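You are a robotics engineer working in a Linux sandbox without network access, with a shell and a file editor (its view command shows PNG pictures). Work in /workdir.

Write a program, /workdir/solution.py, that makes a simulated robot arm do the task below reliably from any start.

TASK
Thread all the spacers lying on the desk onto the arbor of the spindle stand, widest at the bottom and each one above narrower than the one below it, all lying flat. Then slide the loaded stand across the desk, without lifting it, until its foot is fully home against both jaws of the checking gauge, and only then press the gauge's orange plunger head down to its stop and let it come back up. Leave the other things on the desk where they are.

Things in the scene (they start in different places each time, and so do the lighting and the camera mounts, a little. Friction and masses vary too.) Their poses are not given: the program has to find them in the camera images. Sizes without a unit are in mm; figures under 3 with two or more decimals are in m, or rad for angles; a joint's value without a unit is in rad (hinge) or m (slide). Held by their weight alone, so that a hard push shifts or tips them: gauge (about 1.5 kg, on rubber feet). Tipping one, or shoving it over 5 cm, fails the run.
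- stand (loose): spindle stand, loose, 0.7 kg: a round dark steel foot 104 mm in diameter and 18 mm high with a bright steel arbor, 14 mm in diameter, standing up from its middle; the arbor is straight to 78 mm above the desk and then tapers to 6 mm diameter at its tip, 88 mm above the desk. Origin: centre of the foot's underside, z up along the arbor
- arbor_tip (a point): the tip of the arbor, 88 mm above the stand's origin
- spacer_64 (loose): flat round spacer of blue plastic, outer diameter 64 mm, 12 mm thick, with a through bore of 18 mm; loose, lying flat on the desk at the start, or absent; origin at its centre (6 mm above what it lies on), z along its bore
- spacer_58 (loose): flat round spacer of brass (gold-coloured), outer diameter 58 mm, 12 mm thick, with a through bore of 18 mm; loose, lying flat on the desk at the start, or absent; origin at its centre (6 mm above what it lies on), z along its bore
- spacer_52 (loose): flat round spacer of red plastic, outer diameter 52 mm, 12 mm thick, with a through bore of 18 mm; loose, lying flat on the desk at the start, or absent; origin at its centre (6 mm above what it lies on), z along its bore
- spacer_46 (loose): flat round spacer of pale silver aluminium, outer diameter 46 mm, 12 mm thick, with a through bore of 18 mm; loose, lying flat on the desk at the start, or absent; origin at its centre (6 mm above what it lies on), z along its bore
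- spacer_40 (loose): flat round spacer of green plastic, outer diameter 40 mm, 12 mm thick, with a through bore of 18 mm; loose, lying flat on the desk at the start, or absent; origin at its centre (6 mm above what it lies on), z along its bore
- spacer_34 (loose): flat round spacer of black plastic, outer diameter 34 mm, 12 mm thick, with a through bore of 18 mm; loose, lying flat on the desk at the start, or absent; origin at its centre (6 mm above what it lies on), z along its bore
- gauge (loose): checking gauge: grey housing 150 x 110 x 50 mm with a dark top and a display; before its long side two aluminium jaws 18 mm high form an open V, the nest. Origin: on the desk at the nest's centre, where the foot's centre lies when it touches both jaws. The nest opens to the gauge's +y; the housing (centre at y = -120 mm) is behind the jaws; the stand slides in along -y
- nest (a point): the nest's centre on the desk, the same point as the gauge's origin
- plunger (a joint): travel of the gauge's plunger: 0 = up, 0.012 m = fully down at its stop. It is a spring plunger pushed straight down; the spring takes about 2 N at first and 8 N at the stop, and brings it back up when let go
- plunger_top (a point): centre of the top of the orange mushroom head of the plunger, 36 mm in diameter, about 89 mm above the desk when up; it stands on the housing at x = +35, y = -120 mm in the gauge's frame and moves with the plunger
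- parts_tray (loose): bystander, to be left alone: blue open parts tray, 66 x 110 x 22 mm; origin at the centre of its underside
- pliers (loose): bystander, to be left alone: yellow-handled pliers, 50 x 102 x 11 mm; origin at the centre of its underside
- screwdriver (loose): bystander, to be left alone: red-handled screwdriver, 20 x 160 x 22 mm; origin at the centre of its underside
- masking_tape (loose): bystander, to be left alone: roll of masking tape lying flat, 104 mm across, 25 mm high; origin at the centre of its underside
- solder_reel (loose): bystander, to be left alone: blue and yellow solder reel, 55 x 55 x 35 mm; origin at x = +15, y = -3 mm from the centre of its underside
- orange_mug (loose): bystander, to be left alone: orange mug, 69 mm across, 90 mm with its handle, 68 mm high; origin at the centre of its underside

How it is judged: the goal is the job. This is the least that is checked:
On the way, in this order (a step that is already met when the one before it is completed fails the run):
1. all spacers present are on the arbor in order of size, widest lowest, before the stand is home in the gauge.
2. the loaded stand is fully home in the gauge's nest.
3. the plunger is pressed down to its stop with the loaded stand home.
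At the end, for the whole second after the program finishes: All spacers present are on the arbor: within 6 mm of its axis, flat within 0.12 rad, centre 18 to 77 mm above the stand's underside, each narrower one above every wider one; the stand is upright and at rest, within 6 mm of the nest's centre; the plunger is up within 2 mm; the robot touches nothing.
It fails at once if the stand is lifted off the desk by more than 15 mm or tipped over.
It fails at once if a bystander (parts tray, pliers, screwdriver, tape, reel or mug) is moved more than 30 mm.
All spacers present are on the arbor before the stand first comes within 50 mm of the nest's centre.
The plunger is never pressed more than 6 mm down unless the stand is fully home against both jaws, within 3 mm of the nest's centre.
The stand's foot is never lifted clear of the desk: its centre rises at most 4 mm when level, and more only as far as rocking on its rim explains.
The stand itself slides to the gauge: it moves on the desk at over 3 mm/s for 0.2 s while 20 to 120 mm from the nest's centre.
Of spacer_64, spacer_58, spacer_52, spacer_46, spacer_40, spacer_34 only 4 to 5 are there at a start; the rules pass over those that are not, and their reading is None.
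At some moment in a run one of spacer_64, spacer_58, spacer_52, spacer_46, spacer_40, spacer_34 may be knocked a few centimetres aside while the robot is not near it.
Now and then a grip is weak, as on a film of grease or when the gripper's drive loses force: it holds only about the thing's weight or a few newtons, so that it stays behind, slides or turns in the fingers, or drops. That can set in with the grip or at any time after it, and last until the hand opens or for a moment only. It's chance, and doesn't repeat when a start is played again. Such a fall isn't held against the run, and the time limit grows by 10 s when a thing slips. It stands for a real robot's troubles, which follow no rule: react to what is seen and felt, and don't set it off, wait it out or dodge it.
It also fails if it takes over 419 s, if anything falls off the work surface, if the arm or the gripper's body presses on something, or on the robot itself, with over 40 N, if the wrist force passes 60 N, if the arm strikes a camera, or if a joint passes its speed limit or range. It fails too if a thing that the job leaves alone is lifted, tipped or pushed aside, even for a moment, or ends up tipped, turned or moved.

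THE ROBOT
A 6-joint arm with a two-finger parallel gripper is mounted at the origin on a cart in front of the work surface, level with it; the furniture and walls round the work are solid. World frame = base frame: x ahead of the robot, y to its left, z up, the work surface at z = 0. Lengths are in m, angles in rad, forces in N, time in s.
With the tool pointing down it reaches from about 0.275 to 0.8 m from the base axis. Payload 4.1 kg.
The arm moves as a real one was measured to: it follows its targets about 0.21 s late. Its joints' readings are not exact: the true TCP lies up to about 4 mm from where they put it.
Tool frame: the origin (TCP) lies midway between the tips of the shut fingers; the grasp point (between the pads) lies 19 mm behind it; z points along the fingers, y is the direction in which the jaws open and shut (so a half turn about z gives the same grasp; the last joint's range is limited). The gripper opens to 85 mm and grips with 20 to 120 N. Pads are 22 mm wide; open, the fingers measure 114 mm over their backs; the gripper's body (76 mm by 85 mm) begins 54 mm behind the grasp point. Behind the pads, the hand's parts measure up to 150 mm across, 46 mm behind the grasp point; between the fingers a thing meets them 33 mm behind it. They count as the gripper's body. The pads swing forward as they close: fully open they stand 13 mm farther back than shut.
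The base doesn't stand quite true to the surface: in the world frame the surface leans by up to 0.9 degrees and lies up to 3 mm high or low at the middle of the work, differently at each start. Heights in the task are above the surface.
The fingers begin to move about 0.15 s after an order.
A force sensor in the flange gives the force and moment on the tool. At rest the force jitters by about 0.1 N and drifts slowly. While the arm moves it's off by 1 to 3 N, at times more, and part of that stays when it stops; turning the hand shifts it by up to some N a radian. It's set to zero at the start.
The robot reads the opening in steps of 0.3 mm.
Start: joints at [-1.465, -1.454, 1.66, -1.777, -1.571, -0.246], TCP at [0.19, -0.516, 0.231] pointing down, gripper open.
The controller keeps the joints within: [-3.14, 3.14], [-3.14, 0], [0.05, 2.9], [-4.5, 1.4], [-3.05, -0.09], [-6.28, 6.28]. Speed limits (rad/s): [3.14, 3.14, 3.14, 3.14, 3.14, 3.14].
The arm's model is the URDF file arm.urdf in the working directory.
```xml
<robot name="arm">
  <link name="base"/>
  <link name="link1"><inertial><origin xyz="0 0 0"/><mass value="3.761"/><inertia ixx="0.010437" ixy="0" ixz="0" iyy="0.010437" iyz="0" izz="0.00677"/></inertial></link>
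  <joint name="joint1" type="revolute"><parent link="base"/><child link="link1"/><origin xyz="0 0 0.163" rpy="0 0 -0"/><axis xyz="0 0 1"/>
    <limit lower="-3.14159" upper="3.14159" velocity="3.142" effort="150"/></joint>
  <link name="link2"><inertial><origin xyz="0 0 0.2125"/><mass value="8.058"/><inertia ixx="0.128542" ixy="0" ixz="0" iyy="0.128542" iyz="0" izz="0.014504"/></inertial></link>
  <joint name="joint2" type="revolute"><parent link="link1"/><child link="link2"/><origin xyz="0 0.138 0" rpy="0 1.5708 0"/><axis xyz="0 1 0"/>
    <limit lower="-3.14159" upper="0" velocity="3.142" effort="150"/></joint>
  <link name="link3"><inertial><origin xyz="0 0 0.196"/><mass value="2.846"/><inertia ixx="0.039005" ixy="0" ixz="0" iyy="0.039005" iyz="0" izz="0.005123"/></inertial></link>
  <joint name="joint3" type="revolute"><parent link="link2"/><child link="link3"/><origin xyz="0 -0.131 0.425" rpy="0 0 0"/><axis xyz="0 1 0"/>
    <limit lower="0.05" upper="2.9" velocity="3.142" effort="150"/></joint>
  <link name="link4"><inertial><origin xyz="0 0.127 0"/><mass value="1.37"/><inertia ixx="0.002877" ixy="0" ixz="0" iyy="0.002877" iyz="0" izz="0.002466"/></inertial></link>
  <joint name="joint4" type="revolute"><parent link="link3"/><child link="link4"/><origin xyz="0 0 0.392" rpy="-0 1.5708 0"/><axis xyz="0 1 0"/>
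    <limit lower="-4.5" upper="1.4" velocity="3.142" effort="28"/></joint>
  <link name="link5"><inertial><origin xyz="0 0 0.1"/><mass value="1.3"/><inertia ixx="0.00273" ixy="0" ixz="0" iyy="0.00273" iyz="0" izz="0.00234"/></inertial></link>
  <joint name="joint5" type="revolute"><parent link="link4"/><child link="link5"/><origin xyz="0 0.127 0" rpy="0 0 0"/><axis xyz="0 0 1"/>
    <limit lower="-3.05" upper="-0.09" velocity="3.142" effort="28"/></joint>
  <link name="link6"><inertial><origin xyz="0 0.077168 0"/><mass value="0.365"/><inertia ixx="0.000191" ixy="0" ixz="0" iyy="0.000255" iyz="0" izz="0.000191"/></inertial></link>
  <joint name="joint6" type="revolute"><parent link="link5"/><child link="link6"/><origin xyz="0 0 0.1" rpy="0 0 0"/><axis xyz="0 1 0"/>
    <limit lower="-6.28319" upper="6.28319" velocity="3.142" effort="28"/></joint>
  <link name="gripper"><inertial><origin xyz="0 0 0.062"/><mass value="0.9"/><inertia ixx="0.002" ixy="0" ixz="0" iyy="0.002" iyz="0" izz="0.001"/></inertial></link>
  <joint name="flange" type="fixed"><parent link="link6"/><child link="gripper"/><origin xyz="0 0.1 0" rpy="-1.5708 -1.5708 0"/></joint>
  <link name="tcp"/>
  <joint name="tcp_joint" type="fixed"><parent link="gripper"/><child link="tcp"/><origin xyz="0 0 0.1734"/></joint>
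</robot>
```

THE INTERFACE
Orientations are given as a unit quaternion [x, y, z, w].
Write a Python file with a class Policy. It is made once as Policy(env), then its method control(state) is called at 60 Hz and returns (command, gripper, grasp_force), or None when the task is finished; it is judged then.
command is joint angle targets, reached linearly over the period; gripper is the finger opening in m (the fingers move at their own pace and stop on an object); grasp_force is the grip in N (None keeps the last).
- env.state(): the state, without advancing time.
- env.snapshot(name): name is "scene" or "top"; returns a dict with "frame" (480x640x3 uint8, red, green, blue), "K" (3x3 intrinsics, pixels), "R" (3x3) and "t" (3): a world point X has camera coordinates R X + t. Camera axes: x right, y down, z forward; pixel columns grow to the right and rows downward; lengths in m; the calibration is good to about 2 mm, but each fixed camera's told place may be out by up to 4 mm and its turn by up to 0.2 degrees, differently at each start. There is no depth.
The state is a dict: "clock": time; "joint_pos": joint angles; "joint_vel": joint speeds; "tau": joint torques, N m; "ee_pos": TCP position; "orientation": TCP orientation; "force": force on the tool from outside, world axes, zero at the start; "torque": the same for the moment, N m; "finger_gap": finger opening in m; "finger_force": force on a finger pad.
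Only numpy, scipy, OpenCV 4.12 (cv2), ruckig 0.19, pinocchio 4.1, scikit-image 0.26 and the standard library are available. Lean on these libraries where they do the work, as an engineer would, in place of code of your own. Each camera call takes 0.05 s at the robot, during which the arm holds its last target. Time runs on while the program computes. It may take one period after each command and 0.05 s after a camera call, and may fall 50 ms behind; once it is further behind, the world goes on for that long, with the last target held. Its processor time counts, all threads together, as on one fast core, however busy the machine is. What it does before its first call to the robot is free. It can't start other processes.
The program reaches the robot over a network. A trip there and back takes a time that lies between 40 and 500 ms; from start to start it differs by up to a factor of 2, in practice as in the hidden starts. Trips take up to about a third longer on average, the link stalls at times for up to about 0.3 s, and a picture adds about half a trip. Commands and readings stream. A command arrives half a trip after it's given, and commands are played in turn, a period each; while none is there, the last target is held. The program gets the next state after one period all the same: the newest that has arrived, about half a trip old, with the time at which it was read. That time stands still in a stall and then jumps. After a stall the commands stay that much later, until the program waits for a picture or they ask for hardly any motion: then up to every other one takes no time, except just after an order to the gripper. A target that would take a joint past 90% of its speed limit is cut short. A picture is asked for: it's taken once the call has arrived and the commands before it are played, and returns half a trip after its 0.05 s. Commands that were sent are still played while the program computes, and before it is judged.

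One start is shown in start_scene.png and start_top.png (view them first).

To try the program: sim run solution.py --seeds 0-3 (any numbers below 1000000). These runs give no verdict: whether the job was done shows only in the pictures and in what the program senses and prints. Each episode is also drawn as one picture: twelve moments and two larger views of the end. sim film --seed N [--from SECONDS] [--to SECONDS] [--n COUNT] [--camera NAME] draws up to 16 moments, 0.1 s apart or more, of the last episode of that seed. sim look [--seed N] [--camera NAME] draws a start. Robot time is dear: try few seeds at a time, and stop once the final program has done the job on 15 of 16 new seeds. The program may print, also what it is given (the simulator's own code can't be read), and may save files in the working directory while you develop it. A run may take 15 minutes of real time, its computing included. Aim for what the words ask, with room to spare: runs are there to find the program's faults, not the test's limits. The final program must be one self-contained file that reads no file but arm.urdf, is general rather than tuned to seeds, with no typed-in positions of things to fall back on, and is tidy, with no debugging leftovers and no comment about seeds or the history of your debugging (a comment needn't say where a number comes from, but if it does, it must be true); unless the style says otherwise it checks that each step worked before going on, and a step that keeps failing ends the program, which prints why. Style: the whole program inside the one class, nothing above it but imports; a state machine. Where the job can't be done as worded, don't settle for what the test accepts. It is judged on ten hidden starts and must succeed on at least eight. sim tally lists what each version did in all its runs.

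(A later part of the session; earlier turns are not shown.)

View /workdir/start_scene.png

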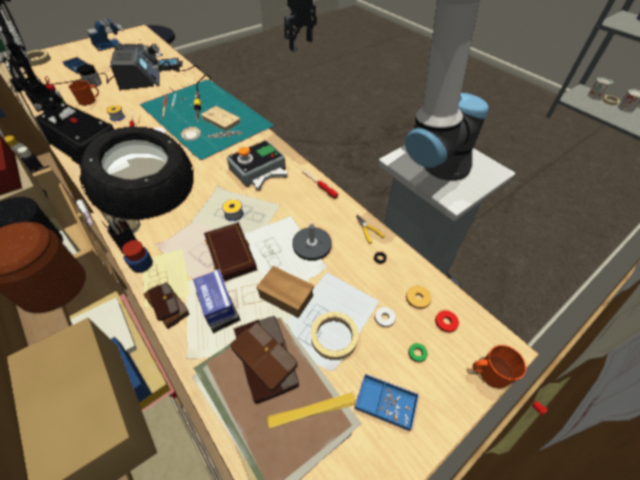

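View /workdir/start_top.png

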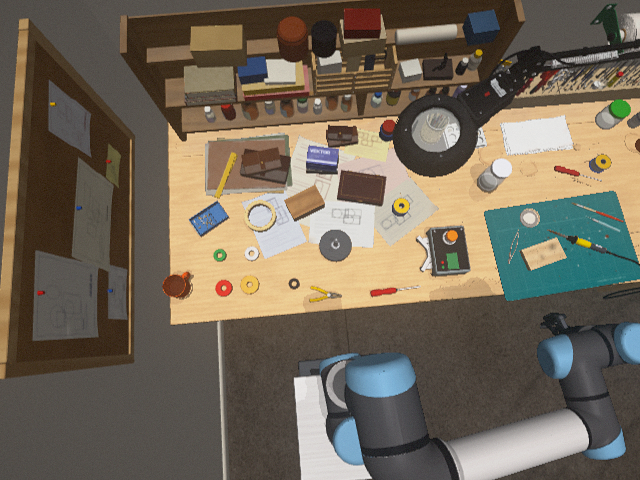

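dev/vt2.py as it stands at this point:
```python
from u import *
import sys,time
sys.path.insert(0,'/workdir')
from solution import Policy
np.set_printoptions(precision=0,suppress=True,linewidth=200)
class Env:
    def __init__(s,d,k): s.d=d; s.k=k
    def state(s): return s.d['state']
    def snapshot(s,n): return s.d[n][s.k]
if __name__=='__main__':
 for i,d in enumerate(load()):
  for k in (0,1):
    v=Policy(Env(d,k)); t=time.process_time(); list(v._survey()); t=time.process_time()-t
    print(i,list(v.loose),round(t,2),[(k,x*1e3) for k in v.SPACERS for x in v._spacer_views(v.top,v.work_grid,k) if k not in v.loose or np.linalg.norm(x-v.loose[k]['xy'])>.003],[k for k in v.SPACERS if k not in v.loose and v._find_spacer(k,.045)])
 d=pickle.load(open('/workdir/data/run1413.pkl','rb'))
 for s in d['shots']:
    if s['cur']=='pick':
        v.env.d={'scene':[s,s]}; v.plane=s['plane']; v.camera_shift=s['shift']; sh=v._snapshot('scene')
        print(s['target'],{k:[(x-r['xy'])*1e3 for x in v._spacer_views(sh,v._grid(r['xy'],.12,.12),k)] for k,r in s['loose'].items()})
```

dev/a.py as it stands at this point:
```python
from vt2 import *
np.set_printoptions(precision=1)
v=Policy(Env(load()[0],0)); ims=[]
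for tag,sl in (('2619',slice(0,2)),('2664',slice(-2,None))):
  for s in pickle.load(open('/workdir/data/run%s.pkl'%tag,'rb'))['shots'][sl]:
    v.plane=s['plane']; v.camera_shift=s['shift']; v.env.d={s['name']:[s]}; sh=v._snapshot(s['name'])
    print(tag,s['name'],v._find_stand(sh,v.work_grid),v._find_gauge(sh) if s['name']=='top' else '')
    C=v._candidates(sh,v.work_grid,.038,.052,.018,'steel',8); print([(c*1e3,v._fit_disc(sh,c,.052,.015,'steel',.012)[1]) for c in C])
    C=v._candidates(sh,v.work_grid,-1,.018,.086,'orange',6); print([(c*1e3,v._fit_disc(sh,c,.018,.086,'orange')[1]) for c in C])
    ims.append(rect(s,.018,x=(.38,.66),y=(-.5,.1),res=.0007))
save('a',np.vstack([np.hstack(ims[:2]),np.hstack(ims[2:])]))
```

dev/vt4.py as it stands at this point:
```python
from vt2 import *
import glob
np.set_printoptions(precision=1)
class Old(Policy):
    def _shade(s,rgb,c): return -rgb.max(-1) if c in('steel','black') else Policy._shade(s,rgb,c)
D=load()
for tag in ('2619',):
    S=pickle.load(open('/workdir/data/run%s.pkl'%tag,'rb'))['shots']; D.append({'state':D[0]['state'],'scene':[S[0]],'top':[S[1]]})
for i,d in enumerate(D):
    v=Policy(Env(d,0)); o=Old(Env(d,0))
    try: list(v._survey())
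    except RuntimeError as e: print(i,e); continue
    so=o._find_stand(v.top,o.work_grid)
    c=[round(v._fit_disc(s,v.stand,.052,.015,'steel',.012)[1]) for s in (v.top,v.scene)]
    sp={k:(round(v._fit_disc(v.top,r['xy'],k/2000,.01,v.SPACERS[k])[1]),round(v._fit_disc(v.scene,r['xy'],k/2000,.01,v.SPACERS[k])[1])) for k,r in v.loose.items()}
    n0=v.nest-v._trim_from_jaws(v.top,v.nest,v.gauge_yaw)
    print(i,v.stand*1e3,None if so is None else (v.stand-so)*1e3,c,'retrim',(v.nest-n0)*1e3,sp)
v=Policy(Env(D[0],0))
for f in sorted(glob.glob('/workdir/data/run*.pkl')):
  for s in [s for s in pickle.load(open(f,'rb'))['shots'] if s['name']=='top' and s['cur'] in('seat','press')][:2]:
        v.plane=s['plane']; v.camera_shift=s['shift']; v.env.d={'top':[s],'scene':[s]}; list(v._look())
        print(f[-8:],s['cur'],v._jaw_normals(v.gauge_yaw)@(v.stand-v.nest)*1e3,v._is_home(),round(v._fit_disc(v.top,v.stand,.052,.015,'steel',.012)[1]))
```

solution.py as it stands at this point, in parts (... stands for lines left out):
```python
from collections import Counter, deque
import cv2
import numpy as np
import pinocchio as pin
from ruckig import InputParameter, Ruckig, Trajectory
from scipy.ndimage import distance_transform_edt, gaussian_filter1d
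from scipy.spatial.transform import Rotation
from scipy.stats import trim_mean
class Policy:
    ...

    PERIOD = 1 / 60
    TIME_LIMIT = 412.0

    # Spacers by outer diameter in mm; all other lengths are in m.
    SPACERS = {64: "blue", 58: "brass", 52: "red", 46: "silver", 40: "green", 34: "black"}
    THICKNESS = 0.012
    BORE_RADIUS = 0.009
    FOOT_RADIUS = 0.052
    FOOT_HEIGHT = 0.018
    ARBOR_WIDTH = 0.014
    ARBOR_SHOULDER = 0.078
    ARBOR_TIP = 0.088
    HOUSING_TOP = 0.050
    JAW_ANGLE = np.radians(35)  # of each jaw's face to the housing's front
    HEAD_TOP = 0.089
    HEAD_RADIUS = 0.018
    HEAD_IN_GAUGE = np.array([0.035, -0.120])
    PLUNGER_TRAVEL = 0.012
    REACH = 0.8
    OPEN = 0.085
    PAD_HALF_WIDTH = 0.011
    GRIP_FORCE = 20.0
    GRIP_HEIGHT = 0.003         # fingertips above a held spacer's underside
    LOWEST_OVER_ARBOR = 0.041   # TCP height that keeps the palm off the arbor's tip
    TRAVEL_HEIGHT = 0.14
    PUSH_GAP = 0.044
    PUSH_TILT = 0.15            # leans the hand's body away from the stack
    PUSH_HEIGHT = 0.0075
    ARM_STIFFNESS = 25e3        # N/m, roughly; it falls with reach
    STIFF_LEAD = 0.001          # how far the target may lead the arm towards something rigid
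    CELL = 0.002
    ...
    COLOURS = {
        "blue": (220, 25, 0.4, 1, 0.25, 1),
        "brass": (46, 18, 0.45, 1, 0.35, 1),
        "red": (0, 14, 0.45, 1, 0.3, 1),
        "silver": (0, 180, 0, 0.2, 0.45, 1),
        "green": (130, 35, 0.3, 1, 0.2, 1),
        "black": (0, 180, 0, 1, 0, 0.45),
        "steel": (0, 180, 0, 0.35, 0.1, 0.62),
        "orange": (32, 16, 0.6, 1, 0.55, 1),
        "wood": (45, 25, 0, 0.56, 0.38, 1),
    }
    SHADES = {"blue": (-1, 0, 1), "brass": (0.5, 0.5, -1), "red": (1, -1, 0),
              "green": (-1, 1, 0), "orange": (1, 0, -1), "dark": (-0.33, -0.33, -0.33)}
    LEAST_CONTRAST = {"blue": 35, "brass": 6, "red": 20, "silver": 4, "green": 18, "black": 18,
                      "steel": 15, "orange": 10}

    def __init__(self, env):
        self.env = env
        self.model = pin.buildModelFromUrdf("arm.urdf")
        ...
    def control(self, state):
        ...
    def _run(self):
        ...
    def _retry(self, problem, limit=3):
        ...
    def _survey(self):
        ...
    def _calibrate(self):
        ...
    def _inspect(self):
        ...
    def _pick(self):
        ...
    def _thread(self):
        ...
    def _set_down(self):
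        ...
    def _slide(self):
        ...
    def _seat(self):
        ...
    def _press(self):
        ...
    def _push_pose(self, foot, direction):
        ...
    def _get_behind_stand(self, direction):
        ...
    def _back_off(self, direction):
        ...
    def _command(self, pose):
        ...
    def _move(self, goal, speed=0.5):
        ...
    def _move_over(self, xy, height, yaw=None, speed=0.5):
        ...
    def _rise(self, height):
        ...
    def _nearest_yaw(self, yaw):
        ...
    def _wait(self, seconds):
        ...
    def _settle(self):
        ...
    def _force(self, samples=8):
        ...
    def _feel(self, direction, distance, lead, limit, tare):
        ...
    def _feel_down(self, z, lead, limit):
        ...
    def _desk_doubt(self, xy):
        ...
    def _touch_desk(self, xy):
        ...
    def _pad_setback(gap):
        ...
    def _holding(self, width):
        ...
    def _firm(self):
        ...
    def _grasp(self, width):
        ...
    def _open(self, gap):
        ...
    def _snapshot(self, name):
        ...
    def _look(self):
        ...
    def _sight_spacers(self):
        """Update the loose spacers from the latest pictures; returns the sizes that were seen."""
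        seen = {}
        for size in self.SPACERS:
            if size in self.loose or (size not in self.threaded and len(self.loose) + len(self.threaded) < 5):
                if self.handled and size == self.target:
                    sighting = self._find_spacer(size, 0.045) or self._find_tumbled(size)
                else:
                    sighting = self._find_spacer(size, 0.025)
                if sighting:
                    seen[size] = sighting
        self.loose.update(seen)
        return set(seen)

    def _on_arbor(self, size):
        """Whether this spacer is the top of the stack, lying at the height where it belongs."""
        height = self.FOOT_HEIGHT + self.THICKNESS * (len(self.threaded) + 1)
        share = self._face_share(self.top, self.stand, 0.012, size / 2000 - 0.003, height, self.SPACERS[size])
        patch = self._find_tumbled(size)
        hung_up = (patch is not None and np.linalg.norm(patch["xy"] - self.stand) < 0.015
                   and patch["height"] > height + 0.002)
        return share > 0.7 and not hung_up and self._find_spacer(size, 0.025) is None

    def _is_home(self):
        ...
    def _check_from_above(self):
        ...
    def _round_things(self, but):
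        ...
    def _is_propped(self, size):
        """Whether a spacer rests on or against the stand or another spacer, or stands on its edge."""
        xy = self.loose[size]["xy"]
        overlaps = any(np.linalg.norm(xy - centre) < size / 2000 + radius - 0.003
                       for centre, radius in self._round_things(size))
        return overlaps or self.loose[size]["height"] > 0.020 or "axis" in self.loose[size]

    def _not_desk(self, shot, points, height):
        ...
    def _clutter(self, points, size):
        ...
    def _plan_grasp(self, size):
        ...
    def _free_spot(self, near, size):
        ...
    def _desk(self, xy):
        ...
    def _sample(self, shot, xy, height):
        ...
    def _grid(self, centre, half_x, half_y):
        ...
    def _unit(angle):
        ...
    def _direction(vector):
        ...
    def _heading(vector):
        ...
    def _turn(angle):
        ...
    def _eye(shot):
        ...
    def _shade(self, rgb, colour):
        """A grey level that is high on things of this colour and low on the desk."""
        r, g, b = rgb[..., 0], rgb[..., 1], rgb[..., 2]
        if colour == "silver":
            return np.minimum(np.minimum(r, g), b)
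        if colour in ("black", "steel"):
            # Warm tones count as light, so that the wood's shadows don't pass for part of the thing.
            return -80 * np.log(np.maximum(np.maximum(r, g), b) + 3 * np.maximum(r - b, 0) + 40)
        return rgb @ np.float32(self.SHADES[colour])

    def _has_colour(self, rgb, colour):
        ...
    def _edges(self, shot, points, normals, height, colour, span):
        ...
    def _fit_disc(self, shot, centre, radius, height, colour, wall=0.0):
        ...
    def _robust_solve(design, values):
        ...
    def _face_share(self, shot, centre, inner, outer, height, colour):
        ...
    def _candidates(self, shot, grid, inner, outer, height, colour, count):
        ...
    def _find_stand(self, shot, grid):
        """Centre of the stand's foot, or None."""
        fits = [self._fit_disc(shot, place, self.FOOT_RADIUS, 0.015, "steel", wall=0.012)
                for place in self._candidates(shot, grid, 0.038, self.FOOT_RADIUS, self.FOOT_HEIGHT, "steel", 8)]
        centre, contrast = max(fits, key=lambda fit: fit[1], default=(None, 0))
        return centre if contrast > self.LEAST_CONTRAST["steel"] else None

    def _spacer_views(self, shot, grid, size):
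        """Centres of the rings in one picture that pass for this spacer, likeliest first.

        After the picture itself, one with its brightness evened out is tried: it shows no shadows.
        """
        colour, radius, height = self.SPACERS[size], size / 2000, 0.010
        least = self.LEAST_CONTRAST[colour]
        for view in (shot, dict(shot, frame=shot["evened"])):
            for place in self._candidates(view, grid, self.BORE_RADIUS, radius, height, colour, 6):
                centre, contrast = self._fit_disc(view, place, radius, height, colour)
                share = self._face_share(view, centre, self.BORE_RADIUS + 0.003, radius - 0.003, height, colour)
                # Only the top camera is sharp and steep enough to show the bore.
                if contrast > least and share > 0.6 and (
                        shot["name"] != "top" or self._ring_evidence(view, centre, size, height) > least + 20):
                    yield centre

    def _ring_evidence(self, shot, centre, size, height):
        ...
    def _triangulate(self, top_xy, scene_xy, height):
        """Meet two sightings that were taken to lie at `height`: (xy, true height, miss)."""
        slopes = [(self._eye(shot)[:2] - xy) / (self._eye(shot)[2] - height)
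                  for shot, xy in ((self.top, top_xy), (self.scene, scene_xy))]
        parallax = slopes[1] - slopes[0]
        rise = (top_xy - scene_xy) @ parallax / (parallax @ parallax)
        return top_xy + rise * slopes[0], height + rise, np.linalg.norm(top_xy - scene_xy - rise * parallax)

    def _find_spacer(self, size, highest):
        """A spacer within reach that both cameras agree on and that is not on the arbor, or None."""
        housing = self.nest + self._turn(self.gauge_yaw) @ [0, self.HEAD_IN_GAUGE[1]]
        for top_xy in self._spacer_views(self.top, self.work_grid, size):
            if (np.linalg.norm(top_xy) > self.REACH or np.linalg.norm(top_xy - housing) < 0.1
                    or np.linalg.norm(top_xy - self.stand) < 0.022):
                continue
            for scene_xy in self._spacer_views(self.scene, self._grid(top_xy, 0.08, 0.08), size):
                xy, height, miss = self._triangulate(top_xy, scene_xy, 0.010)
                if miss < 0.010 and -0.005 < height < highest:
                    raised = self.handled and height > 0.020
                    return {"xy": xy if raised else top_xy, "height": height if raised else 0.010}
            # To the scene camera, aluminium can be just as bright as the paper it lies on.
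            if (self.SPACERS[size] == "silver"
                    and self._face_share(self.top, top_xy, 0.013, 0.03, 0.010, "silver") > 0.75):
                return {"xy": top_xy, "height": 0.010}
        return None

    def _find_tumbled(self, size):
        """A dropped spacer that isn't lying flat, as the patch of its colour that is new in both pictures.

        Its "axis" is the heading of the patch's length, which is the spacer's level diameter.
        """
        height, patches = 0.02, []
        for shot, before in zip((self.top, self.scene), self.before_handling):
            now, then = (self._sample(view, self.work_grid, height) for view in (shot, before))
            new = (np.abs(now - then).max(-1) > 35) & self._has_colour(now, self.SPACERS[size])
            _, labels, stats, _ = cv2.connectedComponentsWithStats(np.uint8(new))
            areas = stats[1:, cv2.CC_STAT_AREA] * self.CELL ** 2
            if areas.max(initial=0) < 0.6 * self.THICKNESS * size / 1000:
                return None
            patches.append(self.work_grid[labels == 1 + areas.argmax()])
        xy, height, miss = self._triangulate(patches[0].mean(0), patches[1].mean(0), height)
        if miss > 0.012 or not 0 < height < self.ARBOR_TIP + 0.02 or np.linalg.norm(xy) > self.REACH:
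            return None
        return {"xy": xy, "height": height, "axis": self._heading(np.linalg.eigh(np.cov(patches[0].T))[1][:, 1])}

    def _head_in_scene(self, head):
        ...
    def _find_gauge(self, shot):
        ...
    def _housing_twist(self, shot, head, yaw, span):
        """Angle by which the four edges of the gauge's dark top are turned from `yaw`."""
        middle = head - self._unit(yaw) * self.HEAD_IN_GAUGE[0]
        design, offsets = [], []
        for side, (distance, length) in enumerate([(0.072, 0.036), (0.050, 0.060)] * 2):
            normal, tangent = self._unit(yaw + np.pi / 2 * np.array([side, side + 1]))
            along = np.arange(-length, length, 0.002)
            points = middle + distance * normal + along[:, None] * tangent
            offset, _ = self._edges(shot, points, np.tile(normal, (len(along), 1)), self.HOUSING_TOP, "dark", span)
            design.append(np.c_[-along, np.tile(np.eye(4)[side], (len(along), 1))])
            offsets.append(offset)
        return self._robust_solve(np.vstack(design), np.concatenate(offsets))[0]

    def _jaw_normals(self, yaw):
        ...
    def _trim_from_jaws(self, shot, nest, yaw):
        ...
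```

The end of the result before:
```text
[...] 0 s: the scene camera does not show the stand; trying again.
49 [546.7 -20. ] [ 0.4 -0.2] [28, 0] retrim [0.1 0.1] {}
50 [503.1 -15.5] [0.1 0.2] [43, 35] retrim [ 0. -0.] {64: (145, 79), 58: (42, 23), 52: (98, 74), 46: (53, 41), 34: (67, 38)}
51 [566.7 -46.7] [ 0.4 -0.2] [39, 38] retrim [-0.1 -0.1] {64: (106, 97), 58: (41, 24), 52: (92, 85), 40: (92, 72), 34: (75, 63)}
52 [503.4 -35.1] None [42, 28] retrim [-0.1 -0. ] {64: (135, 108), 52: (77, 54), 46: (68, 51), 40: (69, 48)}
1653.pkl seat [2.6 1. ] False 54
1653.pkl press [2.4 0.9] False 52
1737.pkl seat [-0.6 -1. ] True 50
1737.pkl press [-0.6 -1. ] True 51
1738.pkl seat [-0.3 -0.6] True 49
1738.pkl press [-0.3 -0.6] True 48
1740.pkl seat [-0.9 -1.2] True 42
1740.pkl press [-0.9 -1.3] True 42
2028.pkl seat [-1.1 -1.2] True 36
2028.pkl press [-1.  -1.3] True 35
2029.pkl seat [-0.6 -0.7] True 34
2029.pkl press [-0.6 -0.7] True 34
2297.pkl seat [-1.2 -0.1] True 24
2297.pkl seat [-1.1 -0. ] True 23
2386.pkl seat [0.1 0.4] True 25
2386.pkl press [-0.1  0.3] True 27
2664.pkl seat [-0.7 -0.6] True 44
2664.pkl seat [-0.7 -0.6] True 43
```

```bash
cd /workdir; python3 - <<'E'
exec(open('dev/ed.py').read())
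between('''            # Warm tones count as light''','''        return rgb @''','''            # Wood in shadow counts as lit, so that a shadow doesn't pass for part of the thing.
            value = np.maximum(np.maximum(r, g), b)
            wooden = np.clip(((r - b) / (r + 15) - 0.24) / 0.12, 0, 1)
            return -value - wooden * np.maximum(210 - value, 0)
''')
done()
E
python3 dev/vt4.py | cut -c1-170
```

```text
0 [566.9  -4.9] [ 0.8 -0. ] [108, 61] retrim [-0.  0.] {64: (166, 104), 58: (46, 19), 52: (109, 60), 46: (20, 36), 40: (108, 50)}
1 [547.6 -13.2] [ 0.5 -0. ] [110, 71] retrim [ 0.1 -0.1] {64: (169, 118), 58: (76, 25), 52: (106, 54), 46: (65, 38), 34: (146, 142)}
2 [498.4 -31.5] [ 0.4 -0. ] [105, 72] retrim [-0. -0.] {64: (124, 80), 52: (103, 66), 46: (67, 33), 40: (126, 62)}
3 [515.5 -23.7] [ 0.9 -0.5] [103, 70] retrim [ 0.  -0.1] {64: (179, 128), 58: (32, 15), 52: (114, 71), 40: (112, 68), 34: (165, 132)}
4 [540.  -30.9] [ 0.3 -0.1] [88, 55] retrim [-0.1  0. ] {64: (171, 99), 52: (123, 71), 46: (53, 46), 40: (114, 51), 34: (136, 86)}
5 [493.3 -30.8] [ 0.3 -0.5] [95, 66] retrim [-0.1 -0.1] {64: (179, 113), 58: (50, 30), 40: (121, 78), 34: (136, 122)}
6 [580.8 -19.6] [ 0.8 -0.1] [65, 59] retrim [ 0.2 -0.1] {58: (42, 27), 52: (90, 67), 46: (51, 43), 40: (86, 54), 34: (108, 53)}
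7 [519.3  -5.7] [ 0.7 -0. ] [88, 65] retrim [0.1 0. ] {64: (169, 113), 58: (43, 29), 46: (60, 51), 40: (120, 69), 34: (123, 79)}
8 [567.6 -31.8] [ 0.6 -0.5] [97, 61] retrim [ 0.1 -0. ] {58: (51, 22), 52: (114, 68), 46: (17, 25), 40: (119, 63)}
9 [497.   -4.8] [ 0.5 -0.2] [103, 67] retrim [-0.  0.] {64: (158, 101), 52: (98, 55), 40: (108, 70), 34: (135, 75)}
10 [559.7  -3.1] [ 1.5 -0.1] [88, 70] retrim [-0.1  0. ] {64: (176, 122), 58: (50, 27), 40: (105, 72), 34: (135, 129)}
11 [537.  -41.3] [ 0.7 -0.3] [93, 58] retrim [ 0.1 -0. ] {58: (49, 23), 52: (85, 57), 40: (85, 66), 34: (119, 47)}
12 [512.7 -39.1] [0.3 0. ] [78, 59] retrim [-0.1 -0. ] {64: (115, 74), 52: (117, 80), 46: (54, 40), 40: (103, 65), 34: (136, 124)}
13 [556.7  -9.5] [ 1.3 -0.5] [74, 73] retrim [-0.1  0.1] {64: (141, 102), 52: (86, 76), 46: (39, 29), 34: (113, 136)}
14 [566.2 -19.1] [ 0.6 -0.2] [104, 58] retrim [-0.1 -0.1] {64: (144, 96), 58: (41, 18), 52: (105, 44), 34: (161, 57)}
15 [568.  -45.5] [1.4 0. ] [88, 68] retrim [ 0.1 -0.1] {64: (188, 135), 58: (52, 23), 52: (114, 76), 40: (131, 79), 34: (128, 90)}
16 [507.7  -5.6] [ 1.4 -0.2] [84, 63] retrim [-0. -0.] {64: (134, 79), 52: (83, 58), 40: (78, 49), 34: (119, 76)}
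17 [497.1 -15. ] [ 0.3 -0. ] [89, 67] retrim [0.  0.1] {64: (186, 110), 52: (113, 66), 46: (54, 43), 40: (124, 58), 34: (125, 74)}
18 [579.   -6.5] [1. 0.] [80, 68] retrim [0.1 0. ] {64: (122, 98), 58: (38, 16), 52: (86, 73), 46: (70, 42), 40: (88, 64)}
19 [513.6 -38.9] [ 0.8 -0. ] [96, 73] retrim [ 0.  -0.1] {64: (83, 61), 58: (50, 27), 52: (81, 60), 46: (34, 16), 34: (122, 91)}
20 [568.3 -14.2] [ 0.7 -0.1] [86, 64] retrim [0. 0.] {64: (177, 139), 58: (59, 25), 52: (111, 75), 40: (103, 72), 34: (147, 139)}
21 [520.1 -21.1] [ 0.3 -0.2] [96, 73] retrim [-0. -0.] {64: (187, 100), 52: (124, 70), 46: (62, 49), 40: (125, 72)}
22 [513.3 -36.4] [ 0.7 -0.2] [106, 64] retrim [0.1 0.1] {58: (28, 19), 52: (94, 78), 46: (55, 46), 40: (97, 61), 34: (129, 92)}
23 [509.1  -8.1] [0.6 0.3] [95, 53] retrim [0. 0.] {64: (87, 55), 58: (35, 24), 46: (44, 29), 40: (65, 40), 34: (137, 61)}
24 [500.6 -37.9] [ 0.6 -0. ] [88, 64] retrim [ 0. -0.] {58: (62, 21), 52: (96, 66), 46: (72, 37), 40: (104, 61), 34: (119, 117)}
25 [547.4 -27.4] [ 0.7 -0.1] [96, 68] retrim [ 0.1 -0. ] {64: (178, 117), 58: (96, 38), 52: (107, 67), 40: (116, 53)}
26 [536.5 -39.8] [ 0.6 -0.3] [108, 68] retrim [ 0. -0.] {64: (190, 94), 58: (48, 23), 52: (122, 69), 34: (148, 131)}
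27 [576.2 -17.8] [ 0.7 -0.2] [70, 63] retrim [-0. -0.] {58: (35, 24), 52: (90, 65), 46: (65, 58), 40: (78, 55)}
28 [498.7  -9.6] [ 0.4 -0.1] [114, 79] retrim [-0.  0.] {64: (157, 102), 52: (116, 64), 40: (117, 82), 34: (159, 143)}
29 [504.6 -34.1] [0.5 0.2] [71, 64] retrim [0.1 0.1] {58: (42, 22), 52: (97, 59), 46: (65, 37), 40: (95, 53)}
30 [525.9 -20.5] [0.2 0. ] [65, 62] retrim [-0.  0.] {58: (41, 30), 52: (89, 72), 46: (43, 38), 40: (86, 68), 34: (96, 119)}
31 [519.5 -28.9] [ 0.8 -0.3] [95, 48] retrim [-0.1  0. ] {58: (43, 17), 52: (116, 44), 46: (64, 39), 40: (125, 49)}
32 [520.9 -38.9] [ 0.6 -0.4] [89, 72] retrim [-0.1 -0. ] {52: (119, 75), 46: (68, 48), 40: (98, 64), 34: (138, 83)}
33 [537.9  -4. ] [ 0.7 -0.2] [88, 67] retrim [ 0.1 -0.1] {58: (40, 20), 46: (63, 50), 40: (97, 74), 34: (151, 135)}
34 [544.7 -45.6] [ 1.  -0.2] [69, 65] retrim [ 0.1 -0. ] {58: (35, 29), 52: (77, 79), 46: (66, 49), 40: (67, 66), 34: (103, 127)}
35 [502.9 -18.9] [ 1.6 -0.5] [89, 60] retrim [ 0.1 -0. ] {64: (175, 102), 52: (103, 51), 40: (95, 49), 34: (150, 69)}
36 [499.7 -44.2] [ 1.3 -0.1] [94, 61] retrim [ 0.1 -0.1] {64: (136, 89), 58: (47, 25), 52: (95, 47), 40: (93, 48)}
37 [542.5  -6.5] [0.4 0. ] [93, 53] retrim [ 0. -0.] {58: (59, 28), 52: (129, 66), 46: (45, 38), 40: (122, 55), 34: (133, 87)}
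38 [530.7 -11.5] [ 0.7 -0.1] [92, 70] retrim [0.  0.1] {64: (193, 91), 58: (44, 18), 46: (68, 52), 40: (120, 60)}
39 [555.9 -49.7] [ 1.2 -0.2] [96, 70] retrim [-0.   0.1] {64: (177, 124), 58: (40, 20), 52: (105, 83), 40: (90, 59)}
40 [558.8 -17.4] [ 0.8 -0.3] [97, 75] retrim [ 0. -0.] {64: (181, 99), 58: (40, 26), 46: (73, 46), 34: (159, 145)}
41 [529.9 -17.3] [ 1.1 -0. ] [82, 61] retrim [-0.1  0. ] {64: (144, 78), 52: (70, 54), 40: (83, 54), 34: (120, 46)}
0 s: fewer than four spacers are in sight; trying again.
42 [569.7 -37.6] [ 1.  -0.1] [96, 55] retrim [-0.  0.] {58: (44, 22), 46: (76, 45), 40: (100, 46)}
43 [564.8 -29.6] [0.7 0. ] [106, 61] retrim [-0. -0.] {64: (117, 63), 52: (97, 46), 46: (69, 37), 40: (104, 60)}
44 [513.8 -36.1] [1.2 0. ] [83, 68] retrim [-0.  -0.1] {64: (156, 103), 58: (59, 22), 52: (92, 54), 46: (57, 49), 34: (117, 138)}
45 [574.4 -21.4] [ 0.8 -0.2] [90, 73] retrim [-0. -0.] {64: (134, 116), 52: (81, 61), 40: (84, 67), 34: (79, 101)}
46 [576.  -40.9] [0.1 0. ] [106, 52] retrim [ 0. -0.] {58: (63, 26), 52: (105, 56), 40: (69, 60), 34: (147, 91)}
47 [522.2 -30.8] [0.4 0.1] [76, 65] retrim [0.  0.1] {58: (39, 25), 52: (84, 67), 46: (15, 19), 40: (81, 58), 34: (111, 144)}
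48 [525.4 -24.1] [ 0.3 -0.1] [88, 61] retrim [ 0.1 -0.1] {58: (49, 29), 46: (58, 40), 40: (126, 72), 34: (134, 85)}
49 [547.6 -19.9] [ 1.2 -0.1] [76, 72] retrim [0.1 0.1] {64: (171, 121), 58: (55, 22), 52: (93, 67), 46: (66, 36), 40: (94, 59)}
50 [503.  -15.7] [ 0.  -0.1] [61, 57] retrim [ 0. -0.] {64: (145, 79), 58: (42, 24), 52: (98, 73), 46: (53, 41), 34: (108, 77)}
51 [566.9 -46.7] [ 0.6 -0.2] [87, 68] retrim [-0.1 -0.1] {64: (106, 96), 58: (41, 24), 52: (92, 86), 40: (92, 72), 34: (129, 125)}
52 [504.3 -34.7] None [90, 62] retrim [-0.1 -0. ] {64: (135, 109), 52: (77, 54), 46: (68, 51), 40: (69, 47)}
1653.pkl seat [ 0.1 -1.2] True 90
1653.pkl press [-0. -1.] True 90
1737.pkl seat [-0.9 -1.3] True 100
1737.pkl press [-0.9 -1.3] True 99
1738.pkl seat [-0.5 -0.9] True 104
1738.pkl press [-0.5 -1. ] True 105
1740.pkl seat [-0.9 -1.3] True 74
1740.pkl press [-1.1 -1.3] True 74
2028.pkl seat [-0.8 -1.6] True 76
2028.pkl press [-0.8 -1.6] True 77
2029.pkl seat [-0.7 -1.2] True 70
2029.pkl press [-0.7 -1. ] True 70
2297.pkl seat [-1.  -1.5] True 71
2297.pkl seat [-0.9 -1.5] True 71
2386.pkl seat [-0.3 -1.5] True 70
2386.pkl press [-0.4 -1.4] True 71
2664.pkl seat [-1.  -0.8] True 99
2664.pkl seat [-1.  -0.8] True 99
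```

```bash
cd /workdir; python3 - <<'E'
exec(open('dev/ed.py').read())
between('''        if colour in ("black", "steel"):''','''        return rgb @''','''        if colour == "steel":
            # Wood in shadow counts as lit, so that a shadow doesn't pass for part of the foot.
            value = np.maximum(np.maximum(r, g), b)
            wooden = np.clip(((r - b) / (r + 15) - 0.24) / 0.12, 0, 1)
            return -value - wooden * np.maximum(210 - value, 0)
''')
rep('"dark": (-0.33','"black": (-0.33')
rep('"dark", span)','"black", span)')
rep('self.FOOT_RADIUS, 0.015, "steel", wall=0.012)','self.FOOT_RADIUS, self.FOOT_HEIGHT, "steel", wall=0.012)')
between('    def _find_spacer(','    def _find_tumbled','''    def _top_views(self, size):
        """Where the top camera shows this spacer: within reach, and neither on the gauge nor on the arbor."""
        housing = self.nest + self._turn(self.gauge_yaw) @ [0, self.HEAD_IN_GAUGE[1]]
        for xy in self._spacer_views(self.top, self.work_grid, size):
            if (np.linalg.norm(xy) < self.REACH and np.linalg.norm(xy - housing) > 0.1
                    and np.linalg.norm(xy - self.stand) > 0.022):
                yield xy

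    def _find_lying(self, size):
        """Sighting of a spacer that is taken to lie on the desk, or None."""
        xy = next(self._top_views(size), None)
        return None if xy is None else {"xy": xy, "height": self.RIM_HEIGHT}

    def _find_dropped(self, size):
        """Sighting of a flat spacer at whatever height both cameras agree on, or None."""
        for top_xy in self._top_views(size):
            for scene_xy in self._spacer_views(self.scene, self._grid(top_xy, 0.08, 0.08), size):
                xy, height, miss = self._triangulate(top_xy, scene_xy, self.RIM_HEIGHT)
                if miss < 0.010 and -0.005 < height < 0.045:
                    if height > 2 * self.RIM_HEIGHT:
                        return {"xy": xy, "height": height}
                    return {"xy": top_xy, "height": self.RIM_HEIGHT}
        return None

''')
rep('''self._find_spacer(size, 0.045) or self._find_tumbled(size)''','''self._find_dropped(size) or self._find_tumbled(size) or self._find_lying(size)''')
rep('''sighting = self._find_spacer(size, 0.025)''','''sighting = self._find_lying(size)''')
rep('''return share > 0.7 and not hung_up and self._find_spacer(size, 0.025) is None''','''return share > 0.7 and not hung_up and self._find_dropped(size) is None''')
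rep('self.SPACERS[size], size / 2000, 0.010','self.SPACERS[size], size / 2000, self.RIM_HEIGHT')
rep('["height"] > 0.020 or','["height"] > 2 * self.RIM_HEIGHT or')
rep('''    BORE_RADIUS = 0.009
''','''    RIM_HEIGHT = 0.010          # at which the cameras see a lying spacer's outline
    BORE_RADIUS = 0.009
''')
done()
E
cat > dev/vt5.py <<'E'
from vt2 import *
import glob
np.set_printoptions(precision=0)
def rep(v,tag,known=()):
    out=[]; extra=[]
    for k in v.SPACERS:
        if k in known: continue
        V=list(v._top_views(k)); c=v._find_dropped(k)
        if V:
            ev=round(v._ring_evidence(v.top,V[0],k,.01))
            out.append('%d%s:%d'%(k,'' if c and c['height']<.02 else '?',ev))
            extra+=[(k,x*1e3) for x in V if np.linalg.norm(x-V[0])>.004]
            if not c: extra.append(('unconfirmed',k,V[0]*1e3))
    return out,extra
D=load(); ims=[]
for i,d in enumerate(D):
    v=Policy(Env(d,0)); list(v._survey()); print(i,*rep(v,i))
    im=rect(d['top'][0],.01,x=(.36,.62),y=(.08,.44),res=.0016).copy()
    for k,r in v.loose.items(): cv2.circle(im,(int((.44-r['xy'][1])/.0016),int((.62-r['xy'][0])/.0016)),int(k/3.2)+4,(255,0,255))
    ims.append(im)
ims+= [ims[0]*0]*(56-len(ims)); save('b',np.vstack([np.hstack(ims[i:i+8]) for i in range(0,56,8)]))
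n=0
for f in sorted(glob.glob('/workdir/data/run*.pkl')):
    S=[s for s in pickle.load(open(f,'rb'))['shots'] if s['cur']!='pick']
    for a,b in zip(S[::2],S[1::2]):
        v.env.d={'scene':[a],'top':[b]}; v.plane=b['plane']; v.camera_shift=b['shift']; list(v._look()); n+=1
        if b['cur'] in('seat',): print(f[-8:],np.round(v._jaw_normals(v.gauge_yaw)@(v.stand-v.nest)*1e3,1).tolist())
        if b['cur']=='inspect':
            o,e=rep(v,f,b['threaded'])
            if e: print(f[-8:],o,e)
print(n)
E
python3 dev/vt5.py | sed 's/array//g'
```

View /workdir/pics/b.png

```text
0 ['64:336', '58:96', '52:226', '46:156', '40:217'] []
1 ['64:339', '58:215', '52:221', '46:196', '34:199'] []
2 ['64:304', '52:222', '46:146', '40:250'] []
3 ['64:357', '58:71', '52:241', '40:234', '34:208'] []
4 ['64:382', '52:261', '46:135', '40:230', '34:230'] []
5 ['64:389', '58:105', '40:253', '34:223'] []
6 ['58:89', '52:199', '46:121', '40:177', '34:193'] []
7 ['64:376', '58:88', '46:152', '40:249', '34:199'] []
8 ['58:112', '52:247', '46:52', '40:264'] []
9 ['64:331', '52:214', '40:211', '34:287'] []
10 ['64:373', '58:122', '40:232', '34:209'] []
11 ['58:181', '52:172', '40:176', '34:173'] []
12 ['64:218', '52:229', '46:116', '40:216', '34:236'] []
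13 ['64:297', '52:187', '46:108', '34:164'] []
14 ['64:275', '58:120', '52:236', '34:102'] []
15 ['64:376', '58:110', '52:238', '40:267', '34:216'] []
16 ['64:260', '52:183', '40:159', '34:144'] []
17 ['64:377', '52:237', '46:119', '40:267', '34:230'] []
18 ['64:290', '58:99', '52:185', '46:162', '40:180'] []
19 ['64:187', '58:188', '52:172', '46:84', '34:126'] []
20 ['64:360', '58:234', '52:216', '40:218', '34:208'] []
21 ['64:395', '52:311', '46:146', '40:261'] []
22 ['58:75', '52:198', '46:125', '40:200', '34:239'] []
23 ['64:169', '58:90', '46:127', '40:140', '34:90'] []
24 ['58:107', '52:186', '46:158', '40:210', '34:173'] []
25 ['64:370', '58:228', '52:227', '40:235'] []
26 ['64:398', '58:109', '52:241', '34:226'] []
27 ['58:83', '52:196', '46:154', '40:157', '34:179'] []
28 ['64:356', '52:233', '40:236', '34:151'] []
29 ['58:99', '52:226', '46:141', '40:196'] []
30 ['58:91', '52:186', '46:132', '40:176', '34:182'] []
31 ['58:103', '52:289', '46:149', '40:267', '34?:222'] [('unconfirmed', 34, ([445., 148.]))]
32 ['52:235', '46:156', '40:211', '34:214'] []
33 ['58:93', '46:143', '40:228', '34:206'] []
34 ['58:86', '52:159', '46:151', '40:131', '34:139'] []
35 ['64:369', '52:216', '40:206', '34:213'] []
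36 ['64:317', '58:113', '52:191', '40:187'] []
37 ['58:126', '52:281', '46:127', '40:253', '34:231'] []
38 ['64:410', '58:103', '46:163', '40:259'] []
39 ['64:365', '58:99', '52:230', '40:178'] []
40 ['64:350', '58:93', '46:171', '34:208'] []
41 ['64:289', '52:149', '40:163', '34:160'] []
42 ['58:103', '46:185', '40:204', '34:209'] []
43 ['64:321', '52:197', '46:179', '40:209'] []
44 ['64:313', '58:96', '52:190', '46:152', '34:165'] []
45 ['64:274', '52:174', '40:183', '34:153'] []
46 ['58:161', '52:231', '40:134', '34:87'] []
47 ['58:105', '52:184', '46:47', '40:163', '34:100'] []
48 ['58:104', '46:136', '40:265', '34:266'] []
49 ['64:362', '58:169', '52:194', '46:164', '40:194'] []
50 ['64:306', '58:89', '52:216', '46:121', '34:178'] []
51 ['64:215', '58:99', '52:195', '40:194', '34:165'] []
1653.pkl [0.5, -0.1]
1737.pkl [-0.8, -0.4]
1738.pkl [-0.1, -0.1]
1740.pkl [-0.9, -0.4]
2028.pkl [-0.7, -0.8]
2029.pkl [-0.5, -0.2]
2297.pkl [-0.9, -0.6]
2297.pkl [-0.9, -0.7]
2386.pkl [-0.2, -0.5]
2664.pkl [-0.7, 0.1]
2664.pkl [-0.6, 0.1]
2664.pkl [-0.5, 0.4]
2664.pkl [-0.5, 0.2]
2664.pkl [-0.4, 0.2]
2664.pkl [-0.6, 0.2]
171
```

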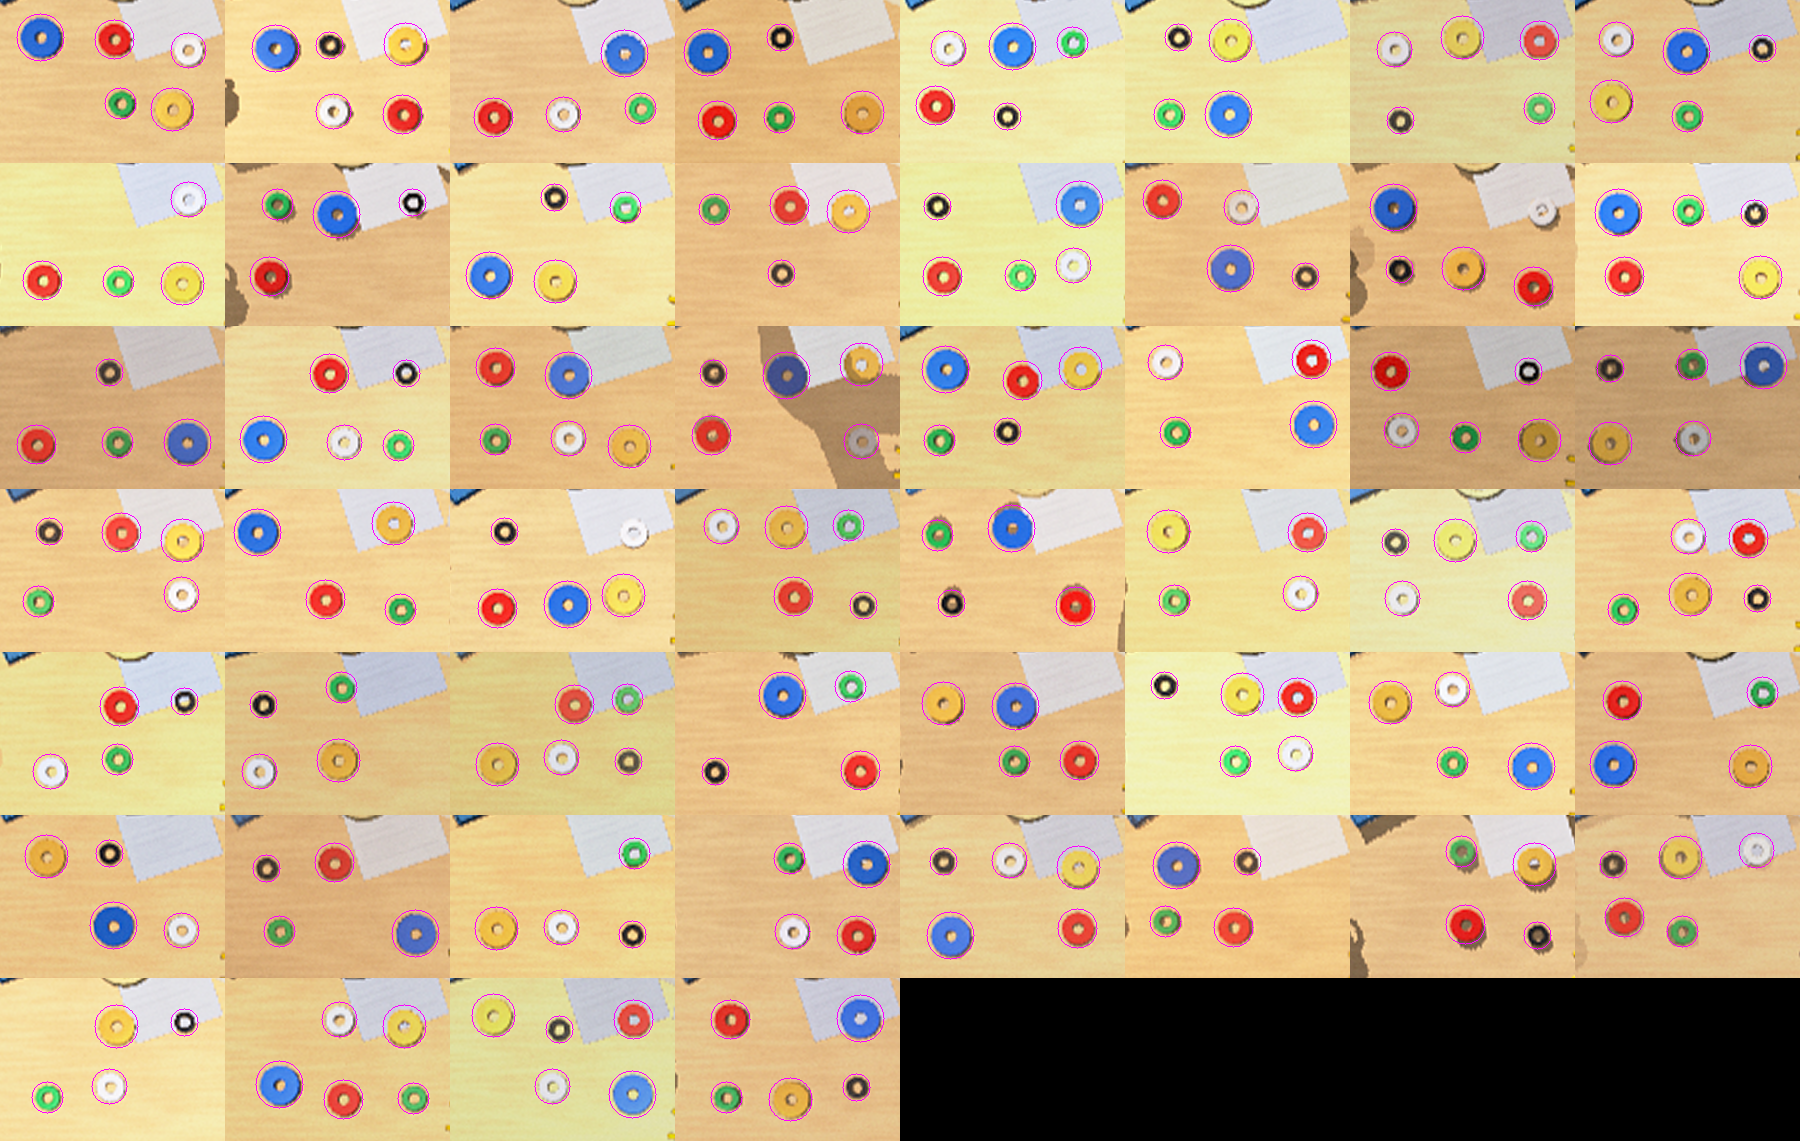

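```bash
cd /workdir; cat > dev/a.py <<'E'
from vt2 import *
D=load(); rows=[]
for i,c in ((14,(.545,.145)),(26,(.548,.148)),(47,(.563,.147)),(8,(.561,.139))):
    v=Policy(Env(D[i],0)); list(v._survey()); c=np.array(c)
    for w in (v.top,dict(v.top,frame=v.top['evened']),v.scene):
        C=v._candidates(w,v.work_grid,.009,.023,.01,'silver',30); x,q=v._fit_disc(w,c,.023,.01,'silver')
        print(i,[j for j,p in enumerate(C) if np.linalg.norm(p-c)<.01],x*1e3,q,v._ring_evidence(w,x,46,.01),v._face_share(w,x,.012,.02,.01,'silver'))
    rows.append(np.vstack([rect(D[i][n][0],.01,x=(c[0]-.05,c[0]+.05),y=(c[1]-.05,c[1]+.05),res=.00025)[:400,:400] for n in ('top','scene')]))
save('a',np.hstack(rows))
E
python3 dev/a.py
```

View /workdir/pics/a.png

```text
14 [] [545. 137.] 0.0 45.335236 0.953125
14 [] [547. 137.] 0.0 5.5615044 0.9453125
14 [] [544. 139.] 0.0 9.245394 0.875
26 [8] [550. 147.] 14.321127 41.508545 1.0
26 [16] [549. 146.] 2.3206756 5.7983046 1.0
26 [2] [549. 146.] 34.845303 67.07871 1.0
47 [3] [564. 150.] 15.251992 46.55539 1.0
47 [18] [564. 150.] 4.188194 12.45085 1.0
47 [7] [564. 146.] 18.572943 53.85772 1.0
8 [4] [561. 139.] 16.588629 52.18988 1.0
8 [7] [561. 139.] 9.856603 19.423214 1.0
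8 [3] [558. 136.] 25.2485 56.338554 1.0
```

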